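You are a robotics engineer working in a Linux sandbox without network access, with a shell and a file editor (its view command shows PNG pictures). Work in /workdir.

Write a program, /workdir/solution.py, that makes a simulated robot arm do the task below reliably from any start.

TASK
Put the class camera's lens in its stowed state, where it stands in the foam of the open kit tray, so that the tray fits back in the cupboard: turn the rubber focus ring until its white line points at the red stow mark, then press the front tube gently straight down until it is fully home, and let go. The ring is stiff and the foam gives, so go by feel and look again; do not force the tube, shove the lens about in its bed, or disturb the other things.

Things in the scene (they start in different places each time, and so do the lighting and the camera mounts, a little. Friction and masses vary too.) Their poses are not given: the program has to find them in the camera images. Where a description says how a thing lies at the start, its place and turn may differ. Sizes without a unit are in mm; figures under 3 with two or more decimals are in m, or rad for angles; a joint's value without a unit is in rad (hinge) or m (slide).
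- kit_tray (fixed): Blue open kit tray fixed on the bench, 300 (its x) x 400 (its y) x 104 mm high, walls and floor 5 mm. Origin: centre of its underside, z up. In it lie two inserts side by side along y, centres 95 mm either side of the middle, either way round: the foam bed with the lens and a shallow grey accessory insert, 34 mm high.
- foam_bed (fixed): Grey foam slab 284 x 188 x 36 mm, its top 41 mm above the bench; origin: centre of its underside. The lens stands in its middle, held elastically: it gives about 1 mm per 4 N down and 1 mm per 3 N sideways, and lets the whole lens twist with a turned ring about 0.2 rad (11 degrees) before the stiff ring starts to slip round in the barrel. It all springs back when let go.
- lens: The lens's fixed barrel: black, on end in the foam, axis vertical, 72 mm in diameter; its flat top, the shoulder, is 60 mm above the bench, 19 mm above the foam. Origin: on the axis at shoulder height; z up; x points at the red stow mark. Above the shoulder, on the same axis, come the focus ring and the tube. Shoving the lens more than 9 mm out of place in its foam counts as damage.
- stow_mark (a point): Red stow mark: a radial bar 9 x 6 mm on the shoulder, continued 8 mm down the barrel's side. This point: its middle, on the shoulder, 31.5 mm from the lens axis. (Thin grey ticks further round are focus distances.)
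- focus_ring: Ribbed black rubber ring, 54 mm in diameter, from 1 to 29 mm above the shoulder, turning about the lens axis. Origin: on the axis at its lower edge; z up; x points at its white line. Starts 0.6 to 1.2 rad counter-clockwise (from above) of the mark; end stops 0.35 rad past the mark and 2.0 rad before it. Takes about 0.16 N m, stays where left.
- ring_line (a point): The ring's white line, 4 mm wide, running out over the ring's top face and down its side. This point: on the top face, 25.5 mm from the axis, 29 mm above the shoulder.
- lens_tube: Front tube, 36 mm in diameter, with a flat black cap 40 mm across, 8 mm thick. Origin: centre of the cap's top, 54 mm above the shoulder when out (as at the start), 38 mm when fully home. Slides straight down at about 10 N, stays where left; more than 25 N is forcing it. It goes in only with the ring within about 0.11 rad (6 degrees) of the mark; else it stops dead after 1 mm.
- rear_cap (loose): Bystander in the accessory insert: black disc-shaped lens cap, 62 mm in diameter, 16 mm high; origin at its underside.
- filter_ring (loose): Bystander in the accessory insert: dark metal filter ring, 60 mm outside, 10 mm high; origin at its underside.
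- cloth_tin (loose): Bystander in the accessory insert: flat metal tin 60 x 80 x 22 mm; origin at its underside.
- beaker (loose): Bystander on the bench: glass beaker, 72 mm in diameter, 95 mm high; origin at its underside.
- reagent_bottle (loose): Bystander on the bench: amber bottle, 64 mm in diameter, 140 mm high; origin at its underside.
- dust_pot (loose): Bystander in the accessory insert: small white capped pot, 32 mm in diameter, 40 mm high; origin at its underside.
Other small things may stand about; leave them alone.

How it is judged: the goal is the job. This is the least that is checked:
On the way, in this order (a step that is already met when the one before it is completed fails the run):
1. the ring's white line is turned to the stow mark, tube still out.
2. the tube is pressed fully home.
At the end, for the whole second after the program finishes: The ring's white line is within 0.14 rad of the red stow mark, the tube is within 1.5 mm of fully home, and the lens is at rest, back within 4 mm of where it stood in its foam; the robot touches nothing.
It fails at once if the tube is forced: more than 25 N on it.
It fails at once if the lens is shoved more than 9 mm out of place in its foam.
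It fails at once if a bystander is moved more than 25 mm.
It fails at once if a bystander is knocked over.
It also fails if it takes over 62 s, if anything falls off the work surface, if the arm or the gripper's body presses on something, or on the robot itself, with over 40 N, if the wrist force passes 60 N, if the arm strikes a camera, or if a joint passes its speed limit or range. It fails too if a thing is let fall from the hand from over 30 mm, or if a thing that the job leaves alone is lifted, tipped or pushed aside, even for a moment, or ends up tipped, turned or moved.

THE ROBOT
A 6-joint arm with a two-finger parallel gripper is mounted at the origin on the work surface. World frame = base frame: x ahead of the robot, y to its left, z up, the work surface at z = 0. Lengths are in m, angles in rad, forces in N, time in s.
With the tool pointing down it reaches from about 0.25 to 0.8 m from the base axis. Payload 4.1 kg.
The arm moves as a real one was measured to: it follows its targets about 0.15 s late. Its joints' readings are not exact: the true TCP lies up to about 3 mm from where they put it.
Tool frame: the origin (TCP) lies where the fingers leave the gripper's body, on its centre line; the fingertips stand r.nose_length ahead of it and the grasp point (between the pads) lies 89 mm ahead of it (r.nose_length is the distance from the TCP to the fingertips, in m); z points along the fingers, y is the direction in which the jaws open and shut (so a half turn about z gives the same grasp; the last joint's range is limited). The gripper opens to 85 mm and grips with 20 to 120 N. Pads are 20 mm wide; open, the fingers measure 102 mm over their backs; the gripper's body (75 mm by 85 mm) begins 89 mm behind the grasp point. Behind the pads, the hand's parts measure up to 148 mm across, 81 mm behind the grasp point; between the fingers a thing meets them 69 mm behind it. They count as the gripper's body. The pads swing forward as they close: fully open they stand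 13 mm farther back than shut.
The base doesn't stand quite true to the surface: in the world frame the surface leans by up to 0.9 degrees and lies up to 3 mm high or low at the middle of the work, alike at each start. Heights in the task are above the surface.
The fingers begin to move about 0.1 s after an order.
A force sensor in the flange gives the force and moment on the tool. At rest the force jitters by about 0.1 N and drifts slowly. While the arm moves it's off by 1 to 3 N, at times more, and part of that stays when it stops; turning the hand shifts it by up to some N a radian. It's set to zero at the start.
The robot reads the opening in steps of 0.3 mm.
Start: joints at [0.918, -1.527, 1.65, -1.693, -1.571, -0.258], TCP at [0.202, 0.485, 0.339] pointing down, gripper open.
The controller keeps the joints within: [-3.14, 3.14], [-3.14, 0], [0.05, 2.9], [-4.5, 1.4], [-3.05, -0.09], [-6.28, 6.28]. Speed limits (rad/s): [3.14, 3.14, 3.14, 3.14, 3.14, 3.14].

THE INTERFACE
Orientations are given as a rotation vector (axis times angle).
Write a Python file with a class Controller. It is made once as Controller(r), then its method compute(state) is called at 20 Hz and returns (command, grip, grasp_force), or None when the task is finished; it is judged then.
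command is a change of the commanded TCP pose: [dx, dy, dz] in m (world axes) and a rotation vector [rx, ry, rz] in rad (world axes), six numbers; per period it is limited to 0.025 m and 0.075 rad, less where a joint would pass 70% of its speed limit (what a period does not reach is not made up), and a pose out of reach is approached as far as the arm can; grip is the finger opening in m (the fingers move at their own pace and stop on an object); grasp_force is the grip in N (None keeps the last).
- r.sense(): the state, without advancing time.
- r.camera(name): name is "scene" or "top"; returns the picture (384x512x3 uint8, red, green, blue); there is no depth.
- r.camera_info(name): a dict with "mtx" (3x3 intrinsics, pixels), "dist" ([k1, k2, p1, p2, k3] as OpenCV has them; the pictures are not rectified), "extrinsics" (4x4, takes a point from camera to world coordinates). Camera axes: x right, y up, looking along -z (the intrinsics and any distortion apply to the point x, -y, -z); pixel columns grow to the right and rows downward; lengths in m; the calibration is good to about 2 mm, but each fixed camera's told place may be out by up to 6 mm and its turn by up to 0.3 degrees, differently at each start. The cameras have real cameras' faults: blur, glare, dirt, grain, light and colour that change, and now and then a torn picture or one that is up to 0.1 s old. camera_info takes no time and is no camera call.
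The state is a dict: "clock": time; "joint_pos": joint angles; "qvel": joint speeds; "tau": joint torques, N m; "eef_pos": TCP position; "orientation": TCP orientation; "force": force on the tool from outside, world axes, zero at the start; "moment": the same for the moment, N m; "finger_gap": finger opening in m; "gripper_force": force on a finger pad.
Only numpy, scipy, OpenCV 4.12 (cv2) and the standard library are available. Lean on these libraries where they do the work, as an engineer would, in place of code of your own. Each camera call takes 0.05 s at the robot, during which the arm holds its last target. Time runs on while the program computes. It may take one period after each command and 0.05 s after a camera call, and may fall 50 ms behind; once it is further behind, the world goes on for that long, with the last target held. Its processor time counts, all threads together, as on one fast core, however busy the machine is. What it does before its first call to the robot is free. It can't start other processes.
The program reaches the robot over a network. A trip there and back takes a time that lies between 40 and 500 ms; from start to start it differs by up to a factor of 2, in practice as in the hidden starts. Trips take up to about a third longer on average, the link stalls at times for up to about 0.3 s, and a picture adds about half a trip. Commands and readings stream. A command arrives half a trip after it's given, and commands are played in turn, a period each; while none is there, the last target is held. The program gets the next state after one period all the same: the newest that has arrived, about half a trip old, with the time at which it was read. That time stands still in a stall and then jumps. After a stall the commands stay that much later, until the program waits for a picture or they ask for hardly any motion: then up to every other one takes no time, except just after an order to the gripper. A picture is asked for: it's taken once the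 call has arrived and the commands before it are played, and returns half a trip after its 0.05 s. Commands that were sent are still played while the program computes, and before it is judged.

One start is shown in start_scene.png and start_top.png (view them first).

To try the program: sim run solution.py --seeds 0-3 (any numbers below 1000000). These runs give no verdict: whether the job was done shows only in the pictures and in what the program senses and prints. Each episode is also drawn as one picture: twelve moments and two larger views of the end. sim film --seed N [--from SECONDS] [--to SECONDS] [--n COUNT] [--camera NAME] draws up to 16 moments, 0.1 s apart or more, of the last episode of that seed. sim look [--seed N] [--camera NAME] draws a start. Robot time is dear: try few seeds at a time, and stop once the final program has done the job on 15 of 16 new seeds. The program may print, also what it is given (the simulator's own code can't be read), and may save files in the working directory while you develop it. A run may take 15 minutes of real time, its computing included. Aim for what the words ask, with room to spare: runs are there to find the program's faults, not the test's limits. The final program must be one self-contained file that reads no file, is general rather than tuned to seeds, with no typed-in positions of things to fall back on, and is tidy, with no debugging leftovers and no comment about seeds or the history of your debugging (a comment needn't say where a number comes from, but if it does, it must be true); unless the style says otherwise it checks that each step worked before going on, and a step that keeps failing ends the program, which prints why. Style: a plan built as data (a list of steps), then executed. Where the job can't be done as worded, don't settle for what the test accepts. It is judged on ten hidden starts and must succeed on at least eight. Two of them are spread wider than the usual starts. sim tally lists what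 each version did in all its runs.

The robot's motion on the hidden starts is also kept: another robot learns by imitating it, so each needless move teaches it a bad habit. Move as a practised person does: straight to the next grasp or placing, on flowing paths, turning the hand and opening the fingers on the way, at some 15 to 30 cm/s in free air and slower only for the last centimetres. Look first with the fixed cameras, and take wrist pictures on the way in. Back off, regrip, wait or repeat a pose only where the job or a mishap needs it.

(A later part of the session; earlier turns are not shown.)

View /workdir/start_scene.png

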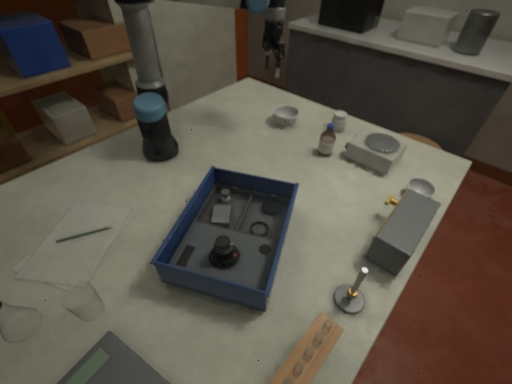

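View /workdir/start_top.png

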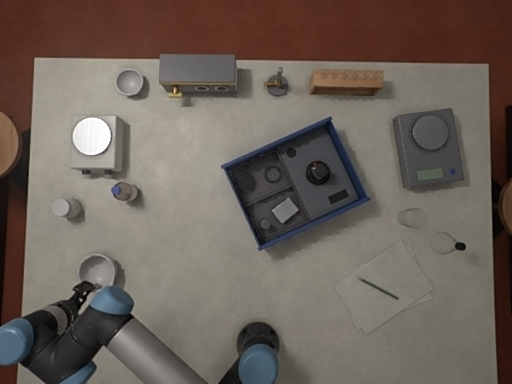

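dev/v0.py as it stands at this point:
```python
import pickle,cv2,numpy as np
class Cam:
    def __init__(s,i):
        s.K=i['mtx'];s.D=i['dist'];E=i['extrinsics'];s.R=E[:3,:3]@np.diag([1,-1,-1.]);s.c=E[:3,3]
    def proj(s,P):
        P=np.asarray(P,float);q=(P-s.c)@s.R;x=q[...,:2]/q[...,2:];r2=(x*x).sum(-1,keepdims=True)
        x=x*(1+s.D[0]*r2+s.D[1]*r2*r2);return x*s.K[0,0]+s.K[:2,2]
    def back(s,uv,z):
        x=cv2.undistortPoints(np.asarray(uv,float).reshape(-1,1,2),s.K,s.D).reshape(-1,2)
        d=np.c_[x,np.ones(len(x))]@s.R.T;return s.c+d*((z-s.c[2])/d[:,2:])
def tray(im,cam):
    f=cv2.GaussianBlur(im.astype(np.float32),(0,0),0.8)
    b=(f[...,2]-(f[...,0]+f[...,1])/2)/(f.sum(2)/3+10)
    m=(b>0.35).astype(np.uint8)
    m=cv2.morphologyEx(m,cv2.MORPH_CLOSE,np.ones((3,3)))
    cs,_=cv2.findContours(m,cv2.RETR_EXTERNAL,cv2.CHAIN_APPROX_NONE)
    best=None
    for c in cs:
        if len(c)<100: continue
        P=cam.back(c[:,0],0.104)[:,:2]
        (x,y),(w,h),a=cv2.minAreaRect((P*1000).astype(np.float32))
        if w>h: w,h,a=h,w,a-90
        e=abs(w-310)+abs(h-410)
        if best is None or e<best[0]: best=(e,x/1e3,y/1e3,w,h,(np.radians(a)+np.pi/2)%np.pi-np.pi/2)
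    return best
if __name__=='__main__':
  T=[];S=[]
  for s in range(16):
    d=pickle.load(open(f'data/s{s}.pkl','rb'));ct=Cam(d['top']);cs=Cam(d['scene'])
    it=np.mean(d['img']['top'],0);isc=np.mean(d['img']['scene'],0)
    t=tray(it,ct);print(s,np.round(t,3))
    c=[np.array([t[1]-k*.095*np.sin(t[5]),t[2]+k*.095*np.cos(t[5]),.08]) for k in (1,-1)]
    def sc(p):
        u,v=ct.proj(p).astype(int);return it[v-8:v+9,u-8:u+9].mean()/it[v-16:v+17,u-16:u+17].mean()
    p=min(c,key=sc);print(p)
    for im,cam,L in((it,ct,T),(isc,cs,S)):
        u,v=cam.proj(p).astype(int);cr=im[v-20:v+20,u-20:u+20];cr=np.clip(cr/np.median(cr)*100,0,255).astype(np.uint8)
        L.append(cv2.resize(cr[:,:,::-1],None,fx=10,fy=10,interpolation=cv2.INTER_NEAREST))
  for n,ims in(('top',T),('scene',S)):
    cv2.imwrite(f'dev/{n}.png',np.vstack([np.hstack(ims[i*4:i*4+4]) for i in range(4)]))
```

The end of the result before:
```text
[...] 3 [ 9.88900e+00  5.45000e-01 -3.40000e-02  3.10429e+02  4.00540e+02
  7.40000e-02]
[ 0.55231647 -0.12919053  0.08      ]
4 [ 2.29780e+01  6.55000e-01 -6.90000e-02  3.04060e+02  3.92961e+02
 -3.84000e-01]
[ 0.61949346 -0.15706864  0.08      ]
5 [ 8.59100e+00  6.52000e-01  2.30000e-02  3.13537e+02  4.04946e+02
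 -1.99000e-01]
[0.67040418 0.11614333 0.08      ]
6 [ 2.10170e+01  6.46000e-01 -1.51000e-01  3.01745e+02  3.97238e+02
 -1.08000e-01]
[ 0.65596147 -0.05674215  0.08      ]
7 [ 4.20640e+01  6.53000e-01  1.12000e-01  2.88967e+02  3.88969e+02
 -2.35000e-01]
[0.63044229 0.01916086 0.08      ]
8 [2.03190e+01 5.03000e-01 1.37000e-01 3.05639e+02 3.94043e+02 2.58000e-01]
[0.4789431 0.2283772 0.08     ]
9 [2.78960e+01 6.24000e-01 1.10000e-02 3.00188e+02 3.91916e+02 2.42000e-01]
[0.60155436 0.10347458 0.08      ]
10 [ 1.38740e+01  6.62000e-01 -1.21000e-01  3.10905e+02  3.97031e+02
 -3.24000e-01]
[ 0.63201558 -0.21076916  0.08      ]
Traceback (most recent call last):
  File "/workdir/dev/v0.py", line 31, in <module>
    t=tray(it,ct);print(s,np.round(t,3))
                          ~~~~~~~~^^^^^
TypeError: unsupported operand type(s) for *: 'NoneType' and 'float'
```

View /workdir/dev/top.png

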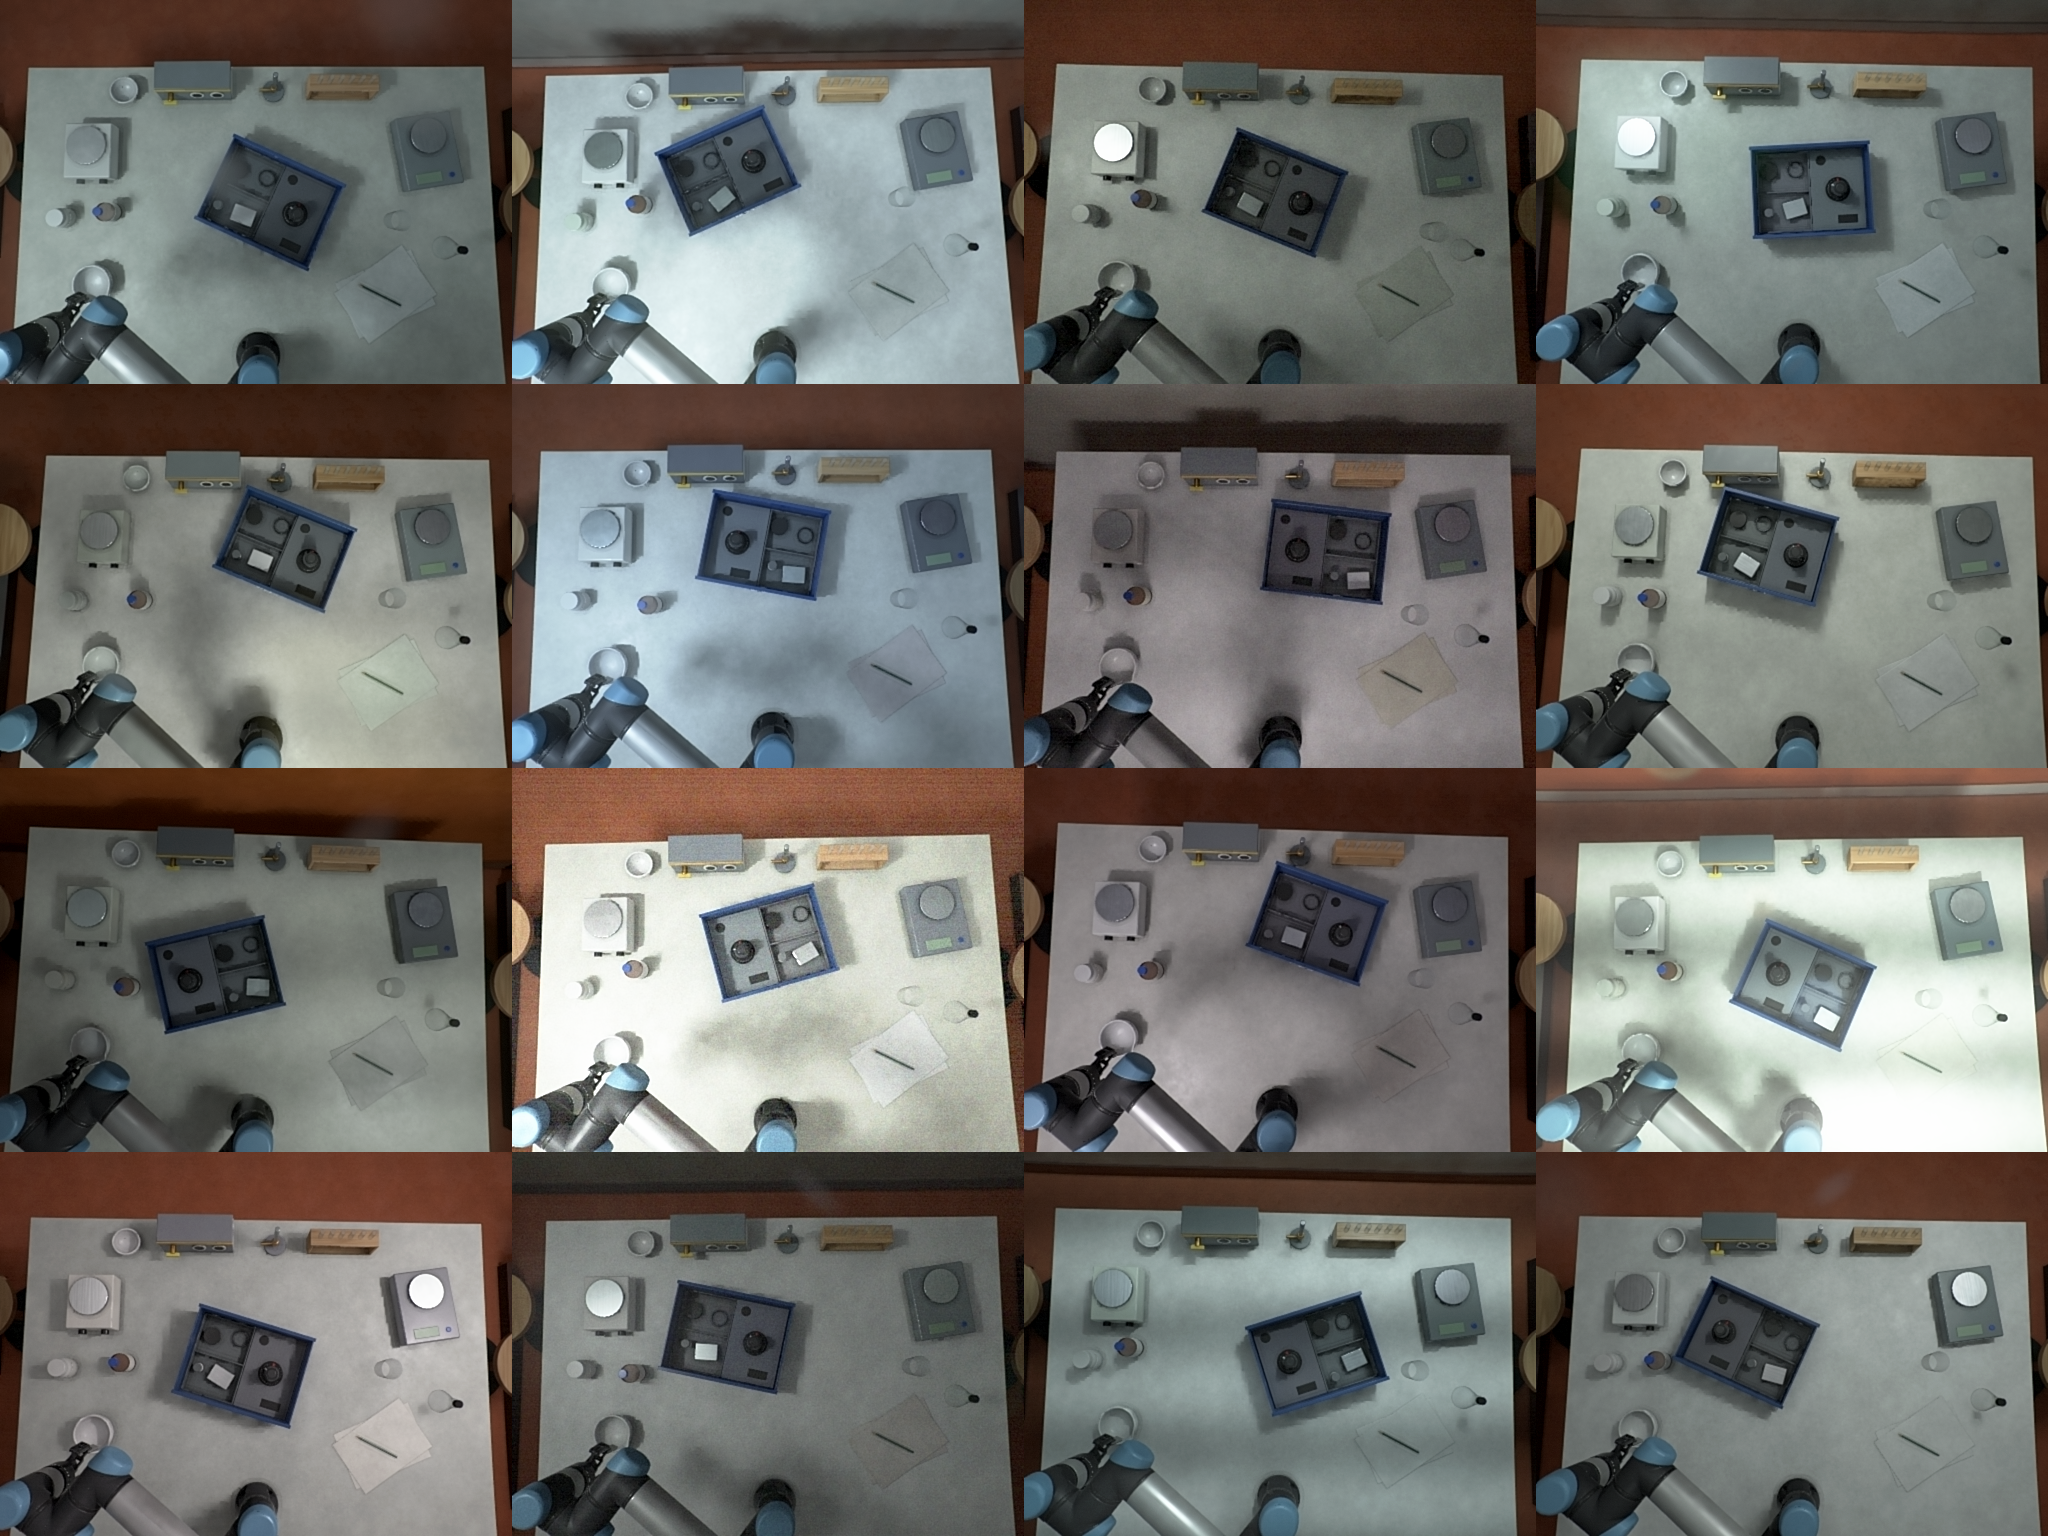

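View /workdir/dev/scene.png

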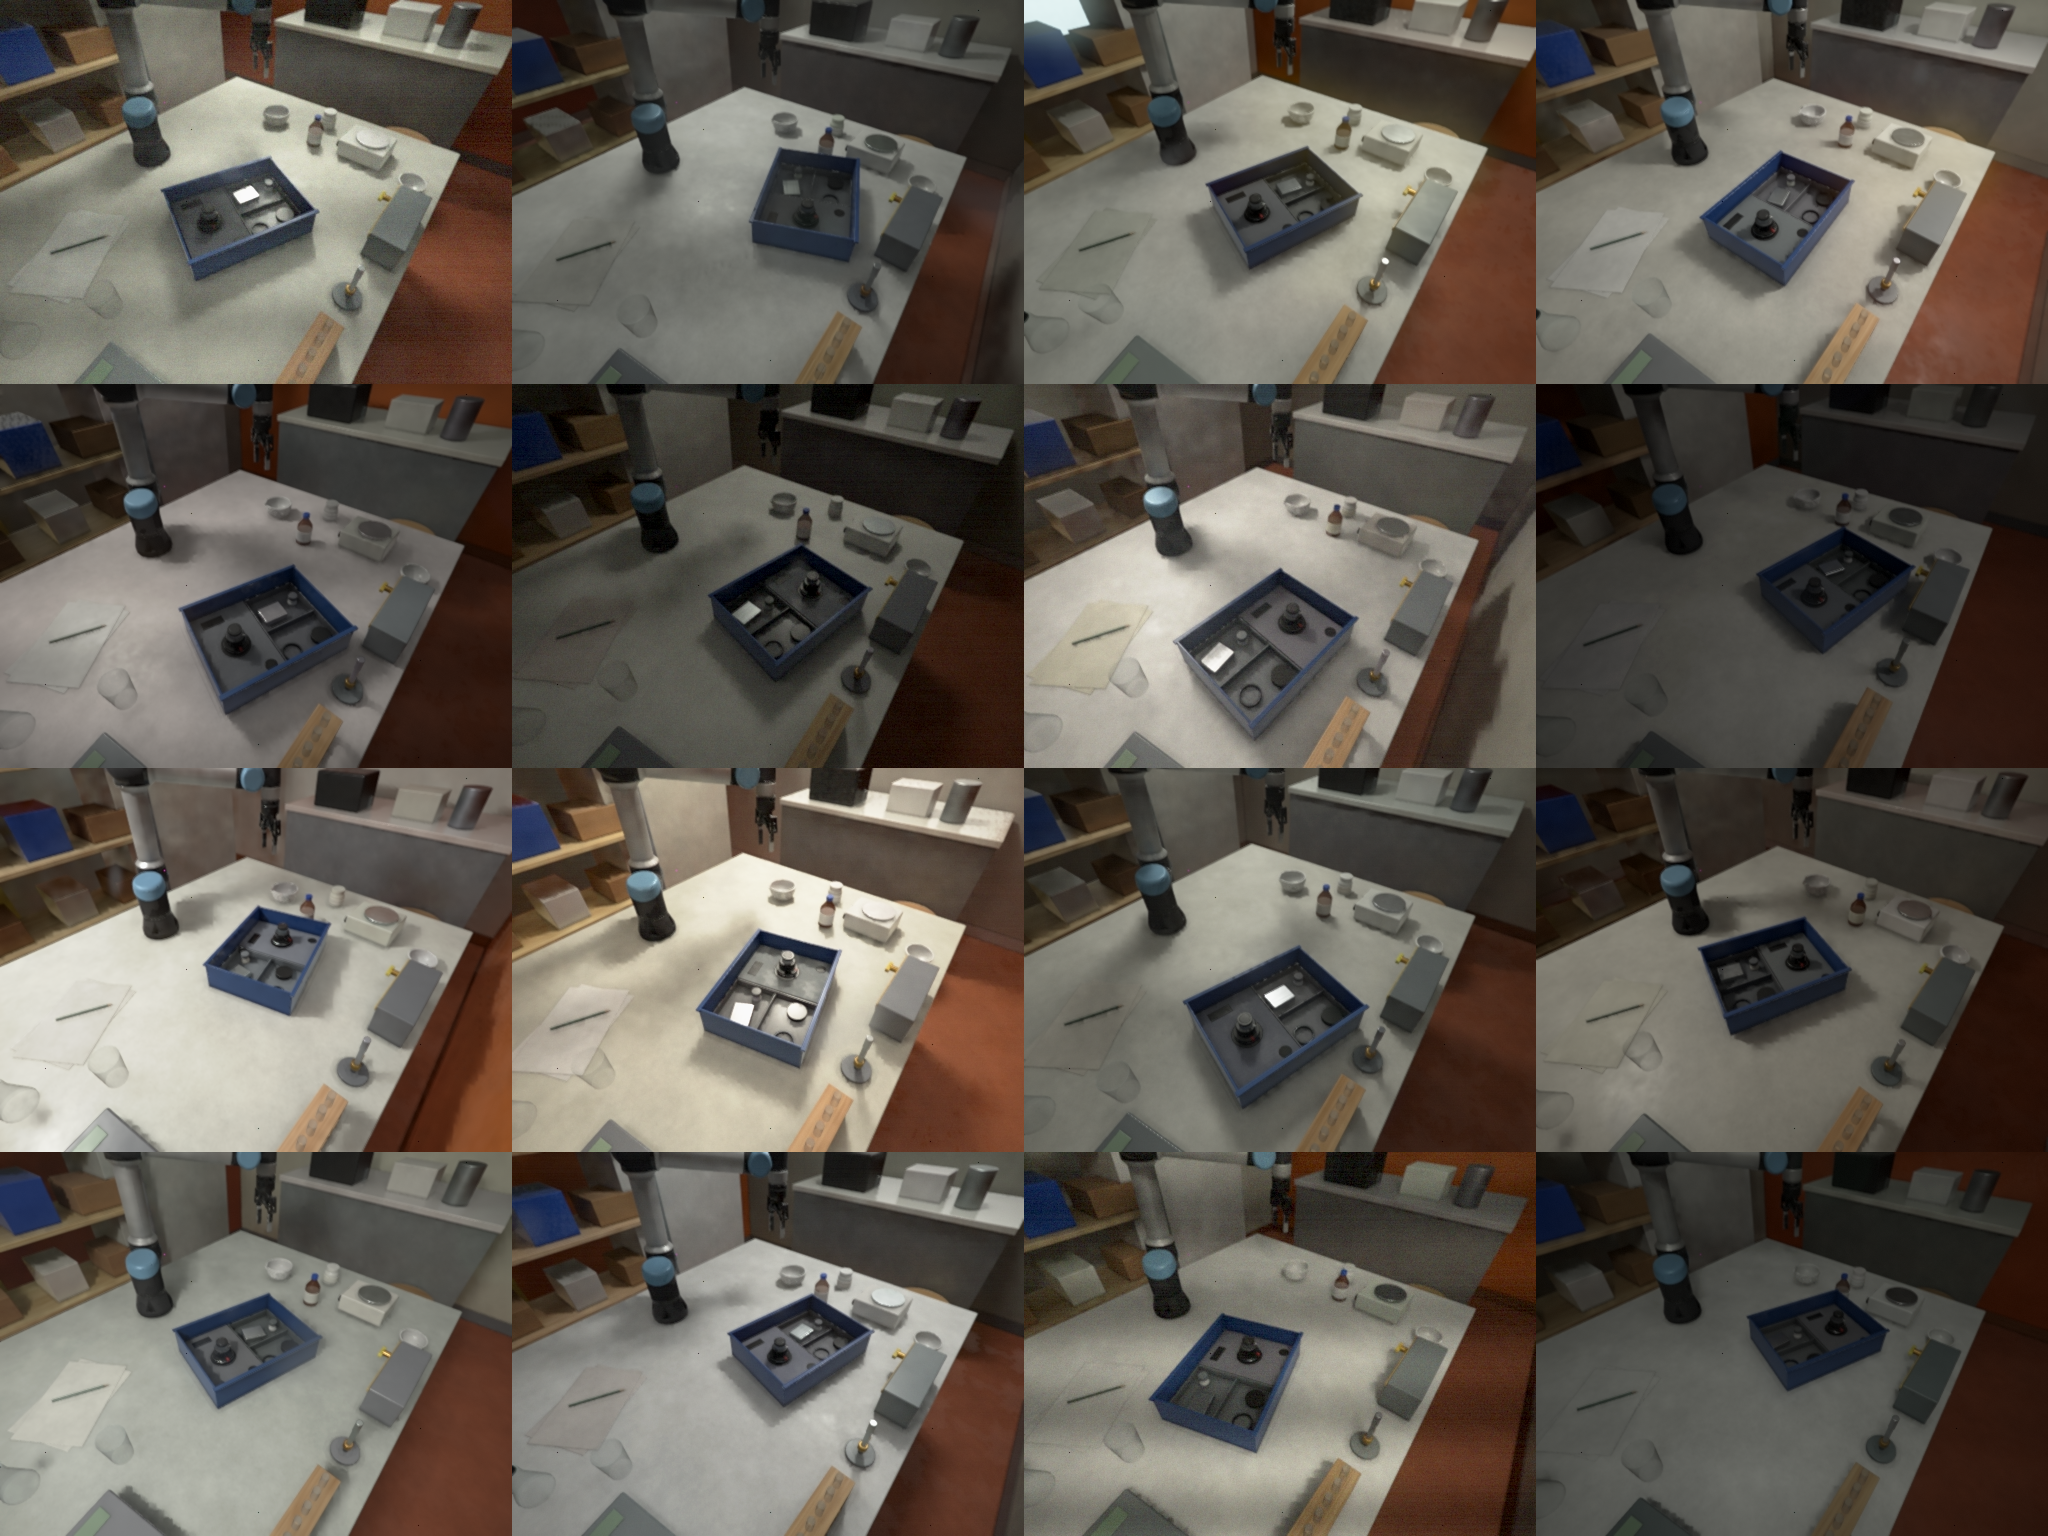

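```bash
cd /workdir; python3 - <<'E'
t=open('dev/v0.py').read()
a=t.index('def tray');b=t.index("if __name__")
t=t[:a]+'''def plan(im,cam,z,x0,y0,nx,ny,st):
    X,Y=np.meshgrid(x0+st*np.arange(nx),y0+st*np.arange(ny))
    uv=cam.proj(np.dstack([X,Y,np.full_like(X,z)])).astype(np.float32)
    return cv2.remap(im.astype(np.float32),uv,None,cv2.INTER_LINEAR,borderMode=cv2.BORDER_REPLICATE)
def tray(im,cam):
    f=cv2.GaussianBlur(im.astype(np.float32),(0,0),0.8)
    b=(f[...,2]-(f[...,0]+f[...,1])/2)/(f.sum(2)/3+10)
    st=.005
    v=plan(b,cam,.1,0,-.7,220,280,st)
    g=np.arange(-54,55)*st;X,Y=np.meshgrid(g,g);best=(-1,)
    for a in np.arange(-np.pi/2,np.pi/2,.04):
        u=X*np.cos(a)+Y*np.sin(a);w=-X*np.sin(a)+Y*np.cos(a)
        d=np.maximum(abs(u)-.147,abs(w)-.197)
        T=np.exp(-.5*(d/.006)**2).astype(np.float32)
        _,s,_,(i,j)=cv2.minMaxLoc(cv2.matchTemplate(v,T,cv2.TM_CCOEFF_NORMED))
        if s>best[0]:best=(s,(i+54)*st,-.7+(j+54)*st,0,0,a)
    return best
'''+t[b:]
t=t.replace("import pickle,cv2,numpy as np","import pickle,cv2,numpy as np\nnp.set_printoptions(suppress=True,linewidth=200)")
open('dev/v0.py','w').write(t)
E
time python3 dev/v0.py
```

```text
0 [ 0.722  0.53  -0.03   0.     0.    -0.451]
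[ 0.48861017 -0.11550954  0.08      ]
1 [0.632 0.625 0.16  0.    0.    0.389]
[0.66104792 0.07210491 0.08      ]
2 [ 0.787  0.56   0.025  0.     0.    -0.371]
[ 0.52557601 -0.06354371  0.08      ]
3 [ 0.745  0.545 -0.03   0.     0.     0.069]
[ 0.5515691  -0.12477261  0.08      ]
4 [ 0.583  0.65  -0.07   0.     0.    -0.371]
[ 0.61557601 -0.15854371  0.08      ]
5 [ 0.644  0.65   0.025  0.     0.    -0.211]
[0.66987767 0.11789714 0.08      ]
6 [ 0.637  0.64  -0.145  0.     0.    -0.091]
[ 0.6486138  -0.05039132  0.08      ]
7 [ 0.699  0.645  0.11   0.     0.    -0.251]
[0.62142333 0.01797207 0.08      ]
8 [0.671 0.505 0.125 0.    0.    0.269]
[0.47973343 0.21657838 0.08      ]
9 [0.733 0.62  0.01  0.    0.    0.229]
[0.5984158  0.10251552 0.08      ]
10 [ 0.6    0.66  -0.115  0.     0.    -0.331]
[ 0.62914435 -0.20484948  0.08      ]
11 [ 0.723  0.465 -0.01   0.     0.    -0.411]
[0.50293726 0.0770963  0.08      ]
12 [ 0.76   0.48   0.05   0.     0.    -0.291]
[ 0.45276206 -0.04101151  0.08      ]
13 [ 0.766  0.58   0.16   0.     0.    -0.211]
[0.56012233 0.06710286 0.08      ]
14 [ 0.771  0.5   -0.11   0.     0.     0.309]
[ 0.47109148 -0.01950526  0.08      ]
15 [ 0.715  0.54   0.175  0.     0.    -0.411]
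[0.57793726 0.2620963  0.08      ]

real	0m1.480s
user	0m1.713s
sys	0m0.069s
```

View /workdir/dev/top.png

View /workdir/dev/scene.png

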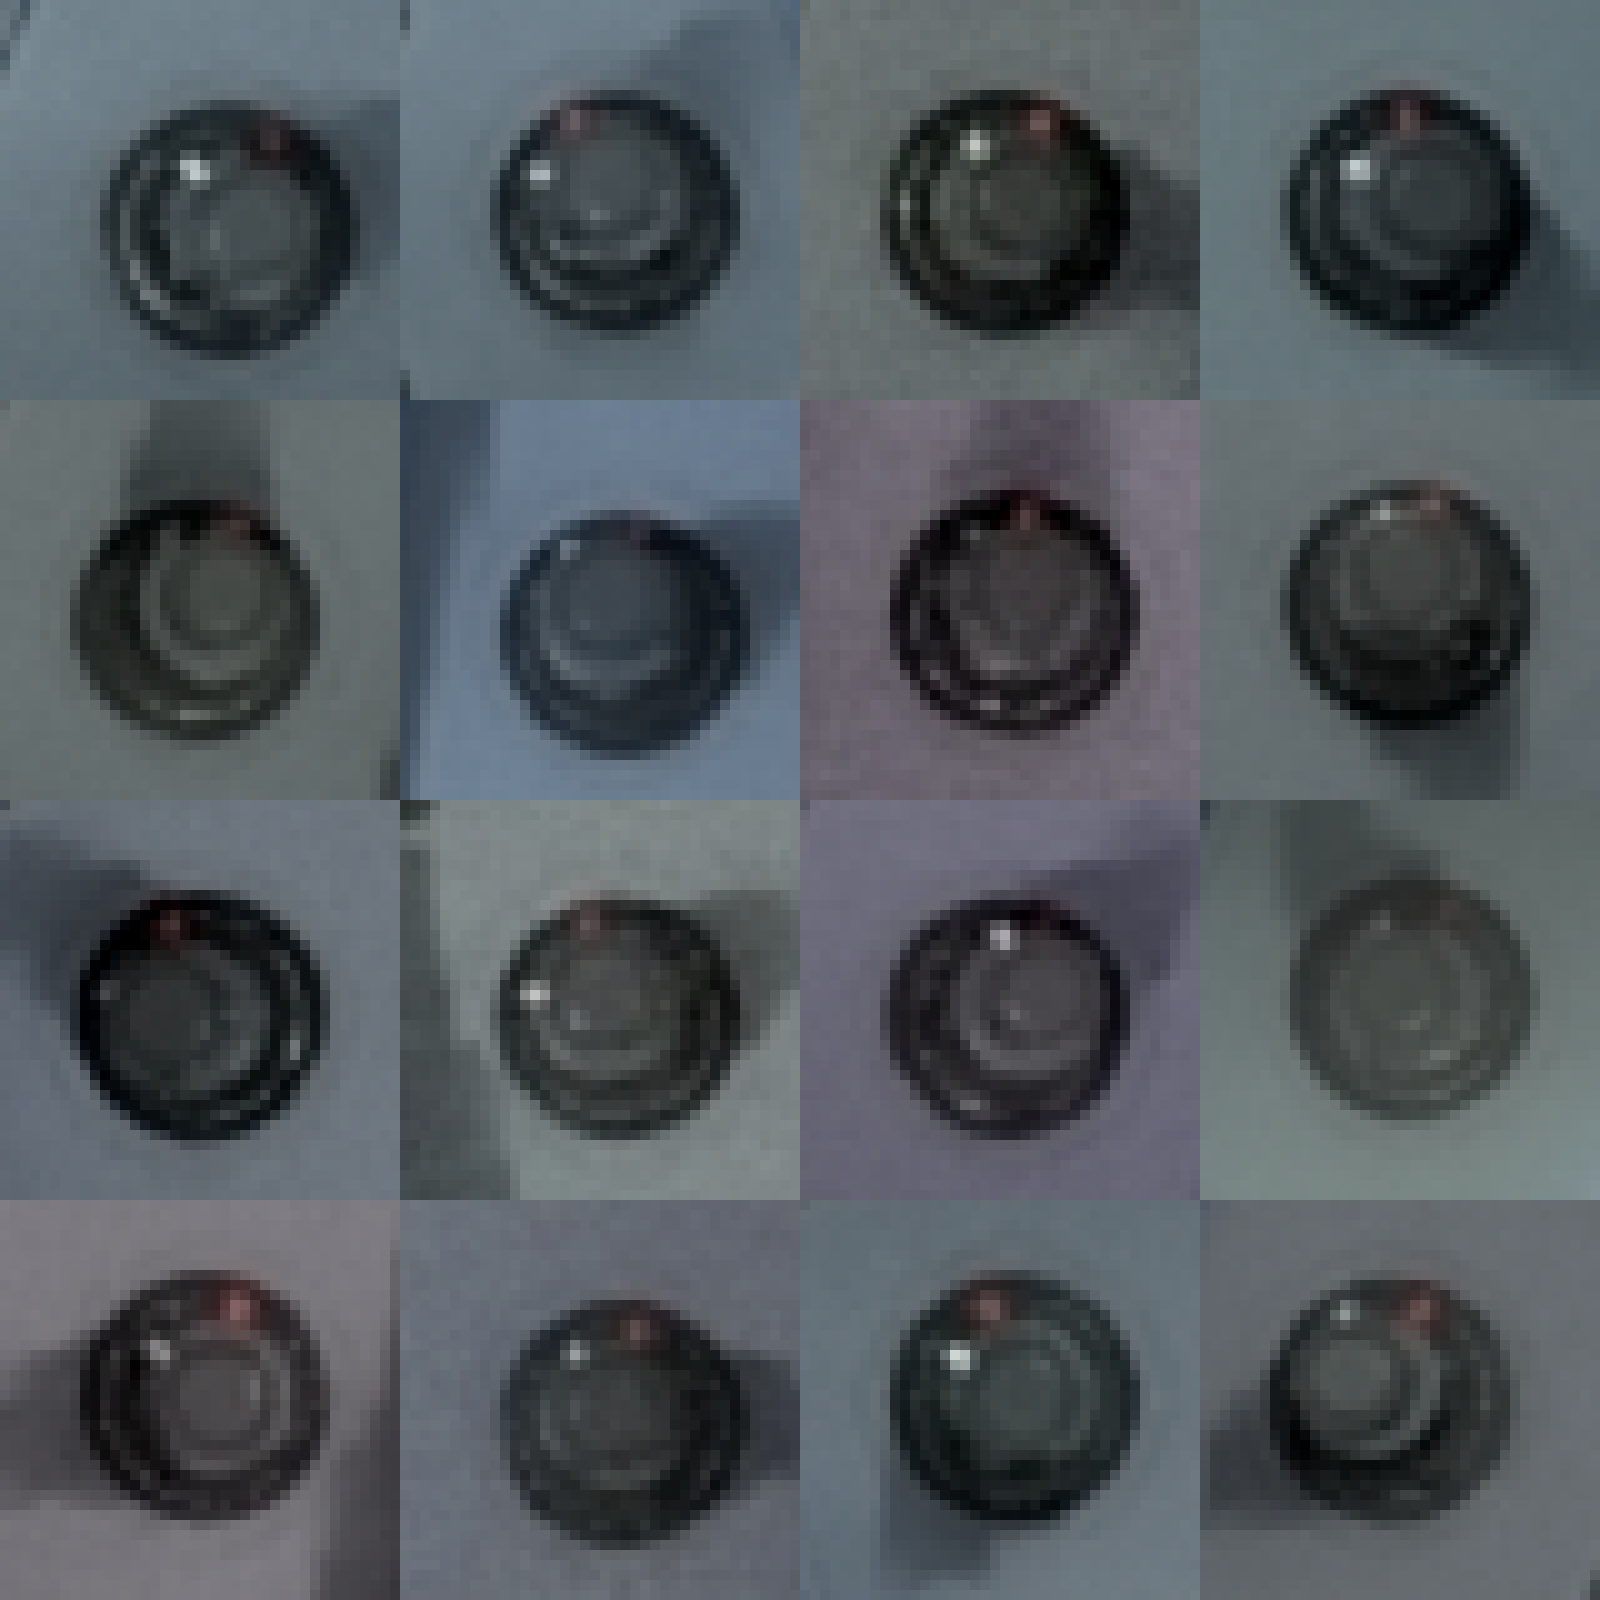

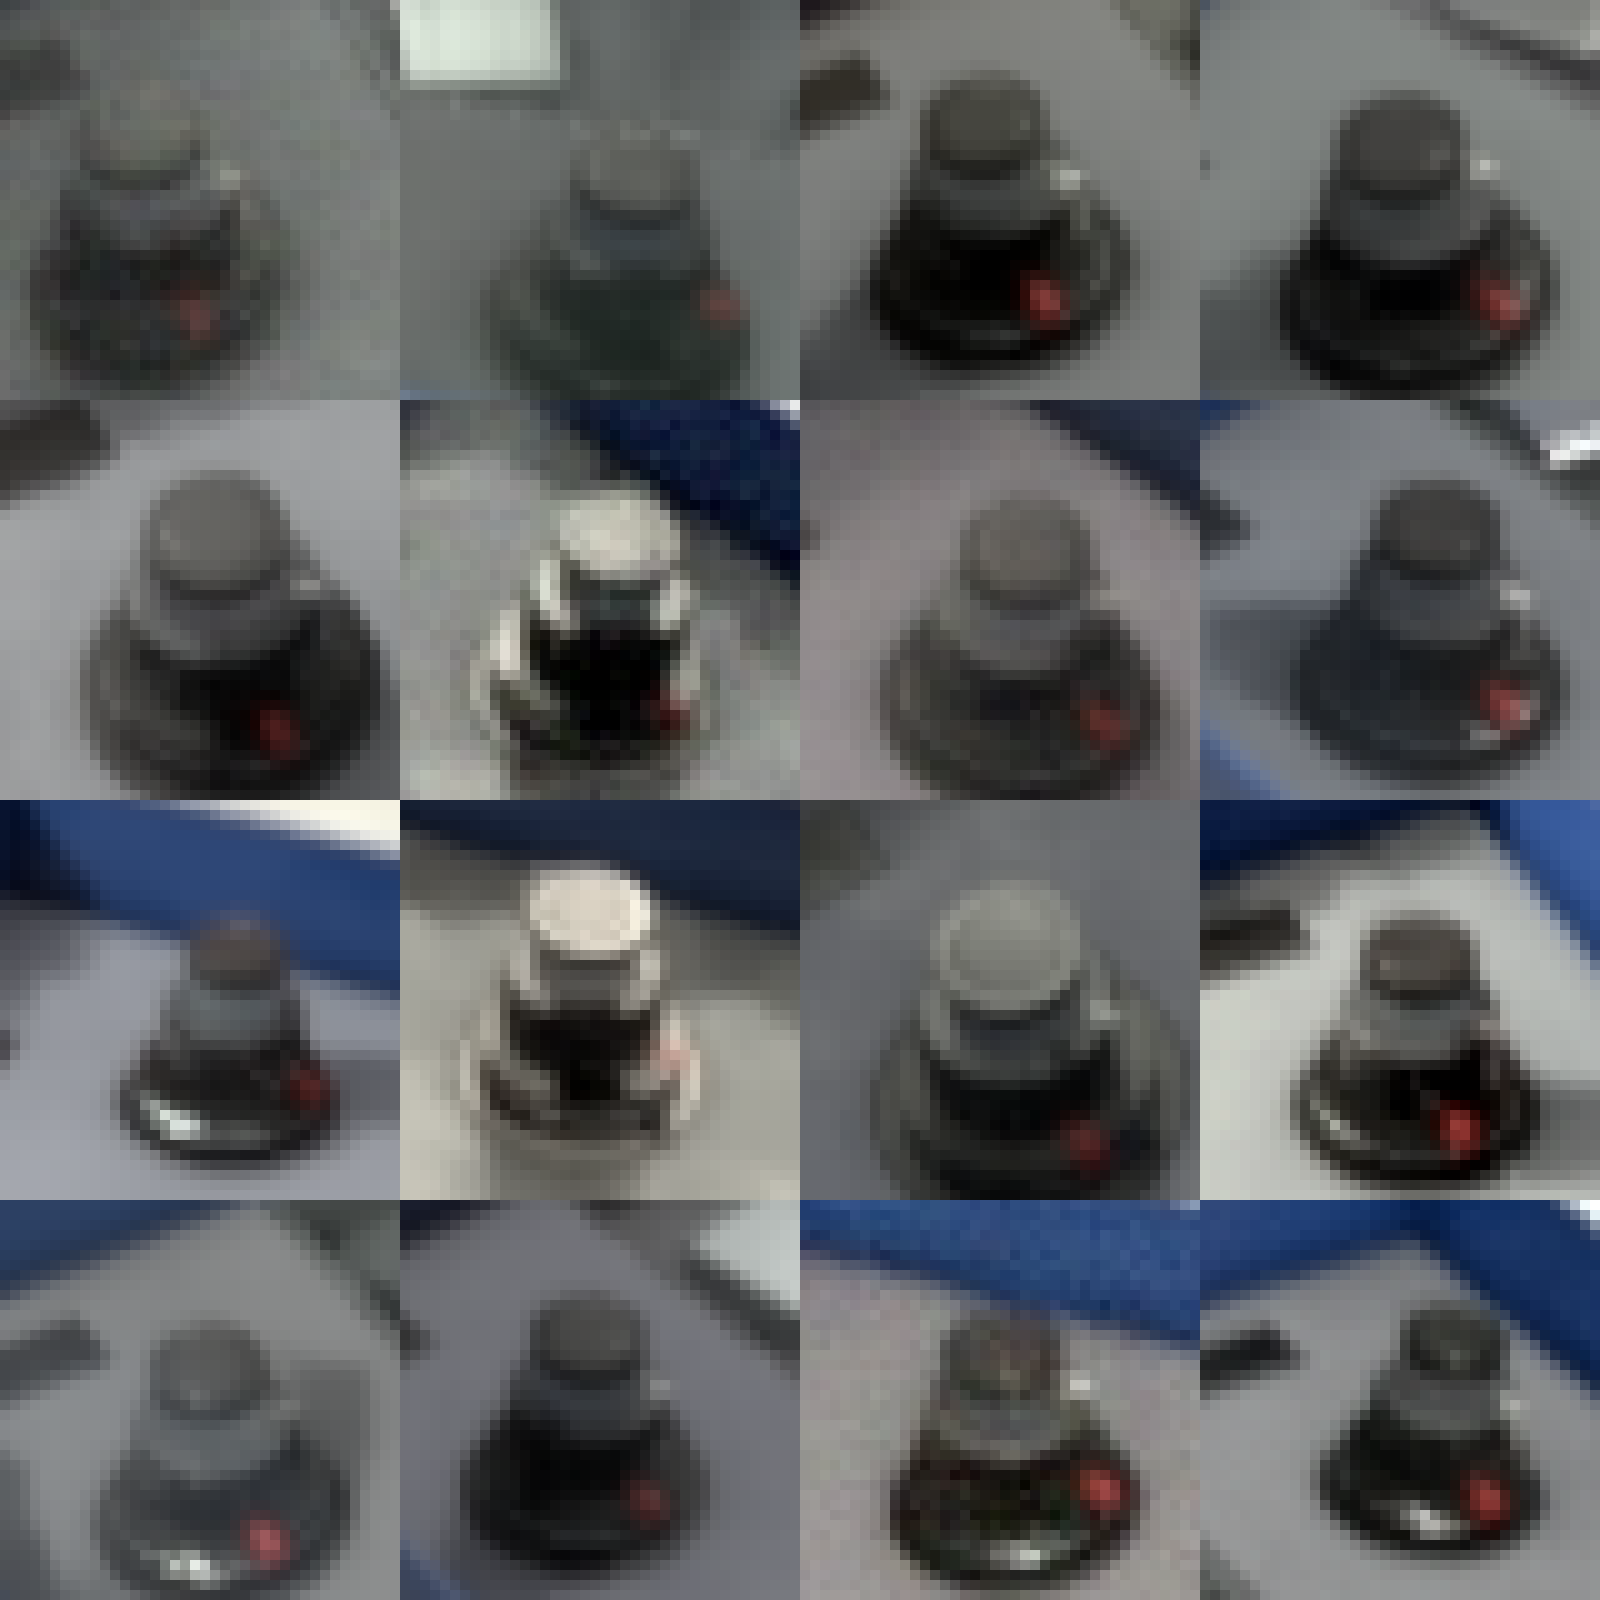

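```bash
cd /workdir; sim look --seed 3; sim look --seed 3 --camera top; ls -la pics; python3 -c "
import pickle,cv2,numpy as np,sys
sys.path.insert(0,'dev')
rows=[]
for s,n,(u,v) in ((3,'top',(302,189)),(4,'top',(309,175)),(11,'top',(242,205)),(3,'scene',(228,223)),(10,'scene',(222,261))):
    d=pickle.load(open(f'data/s{s}.pkl','rb'));r=[]
    for im in d['img'][n]:
        cr=im[v-20:v+20,u-20:u+20].astype(float);print(s,n,np.median(cr),cr.min(),cr.max());r.append(cv2.resize(np.clip(cr/np.median(cr)*100,0,255).astype(np.uint8)[:,:,::-1],None,fx=8,fy=8,interpolation=0))
    rows.append(np.vstack(r))
cv2.imwrite('dev/v.png',np.hstack(rows))"
```

View /workdir/dev/v.png

```text
picture: /workdir/pics/look_1.png
picture: /workdir/pics/look_2.png
total 432
drwxr-xr-x 2 agent agent   4096 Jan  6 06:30 .
drwxr-xr-x 5 agent agent   4096 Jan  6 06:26 ..
-rw-r--r-- 1 agent agent 201755 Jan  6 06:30 look_1.png
-rw-r--r-- 1 agent agent 225338 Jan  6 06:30 look_2.png
3 top 78.0 0.0 159.0
3 top 74.0 0.0 153.0
3 top 59.0 0.0 127.0
4 top 82.0 3.0 97.0
4 top 68.0 0.0 83.0
4 top 71.0 0.0 86.0
11 top 126.0 50.0 202.0
11 top 134.0 54.0 209.0
11 top 142.0 58.0 209.0
3 scene 77.0 0.0 142.0
3 scene 57.0 0.0 111.0
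3 scene 92.0 0.0 166.0
10 scene 66.0 2.0 100.0
10 scene 66.0 3.0 101.0
10 scene 41.0 0.0 68.0
```

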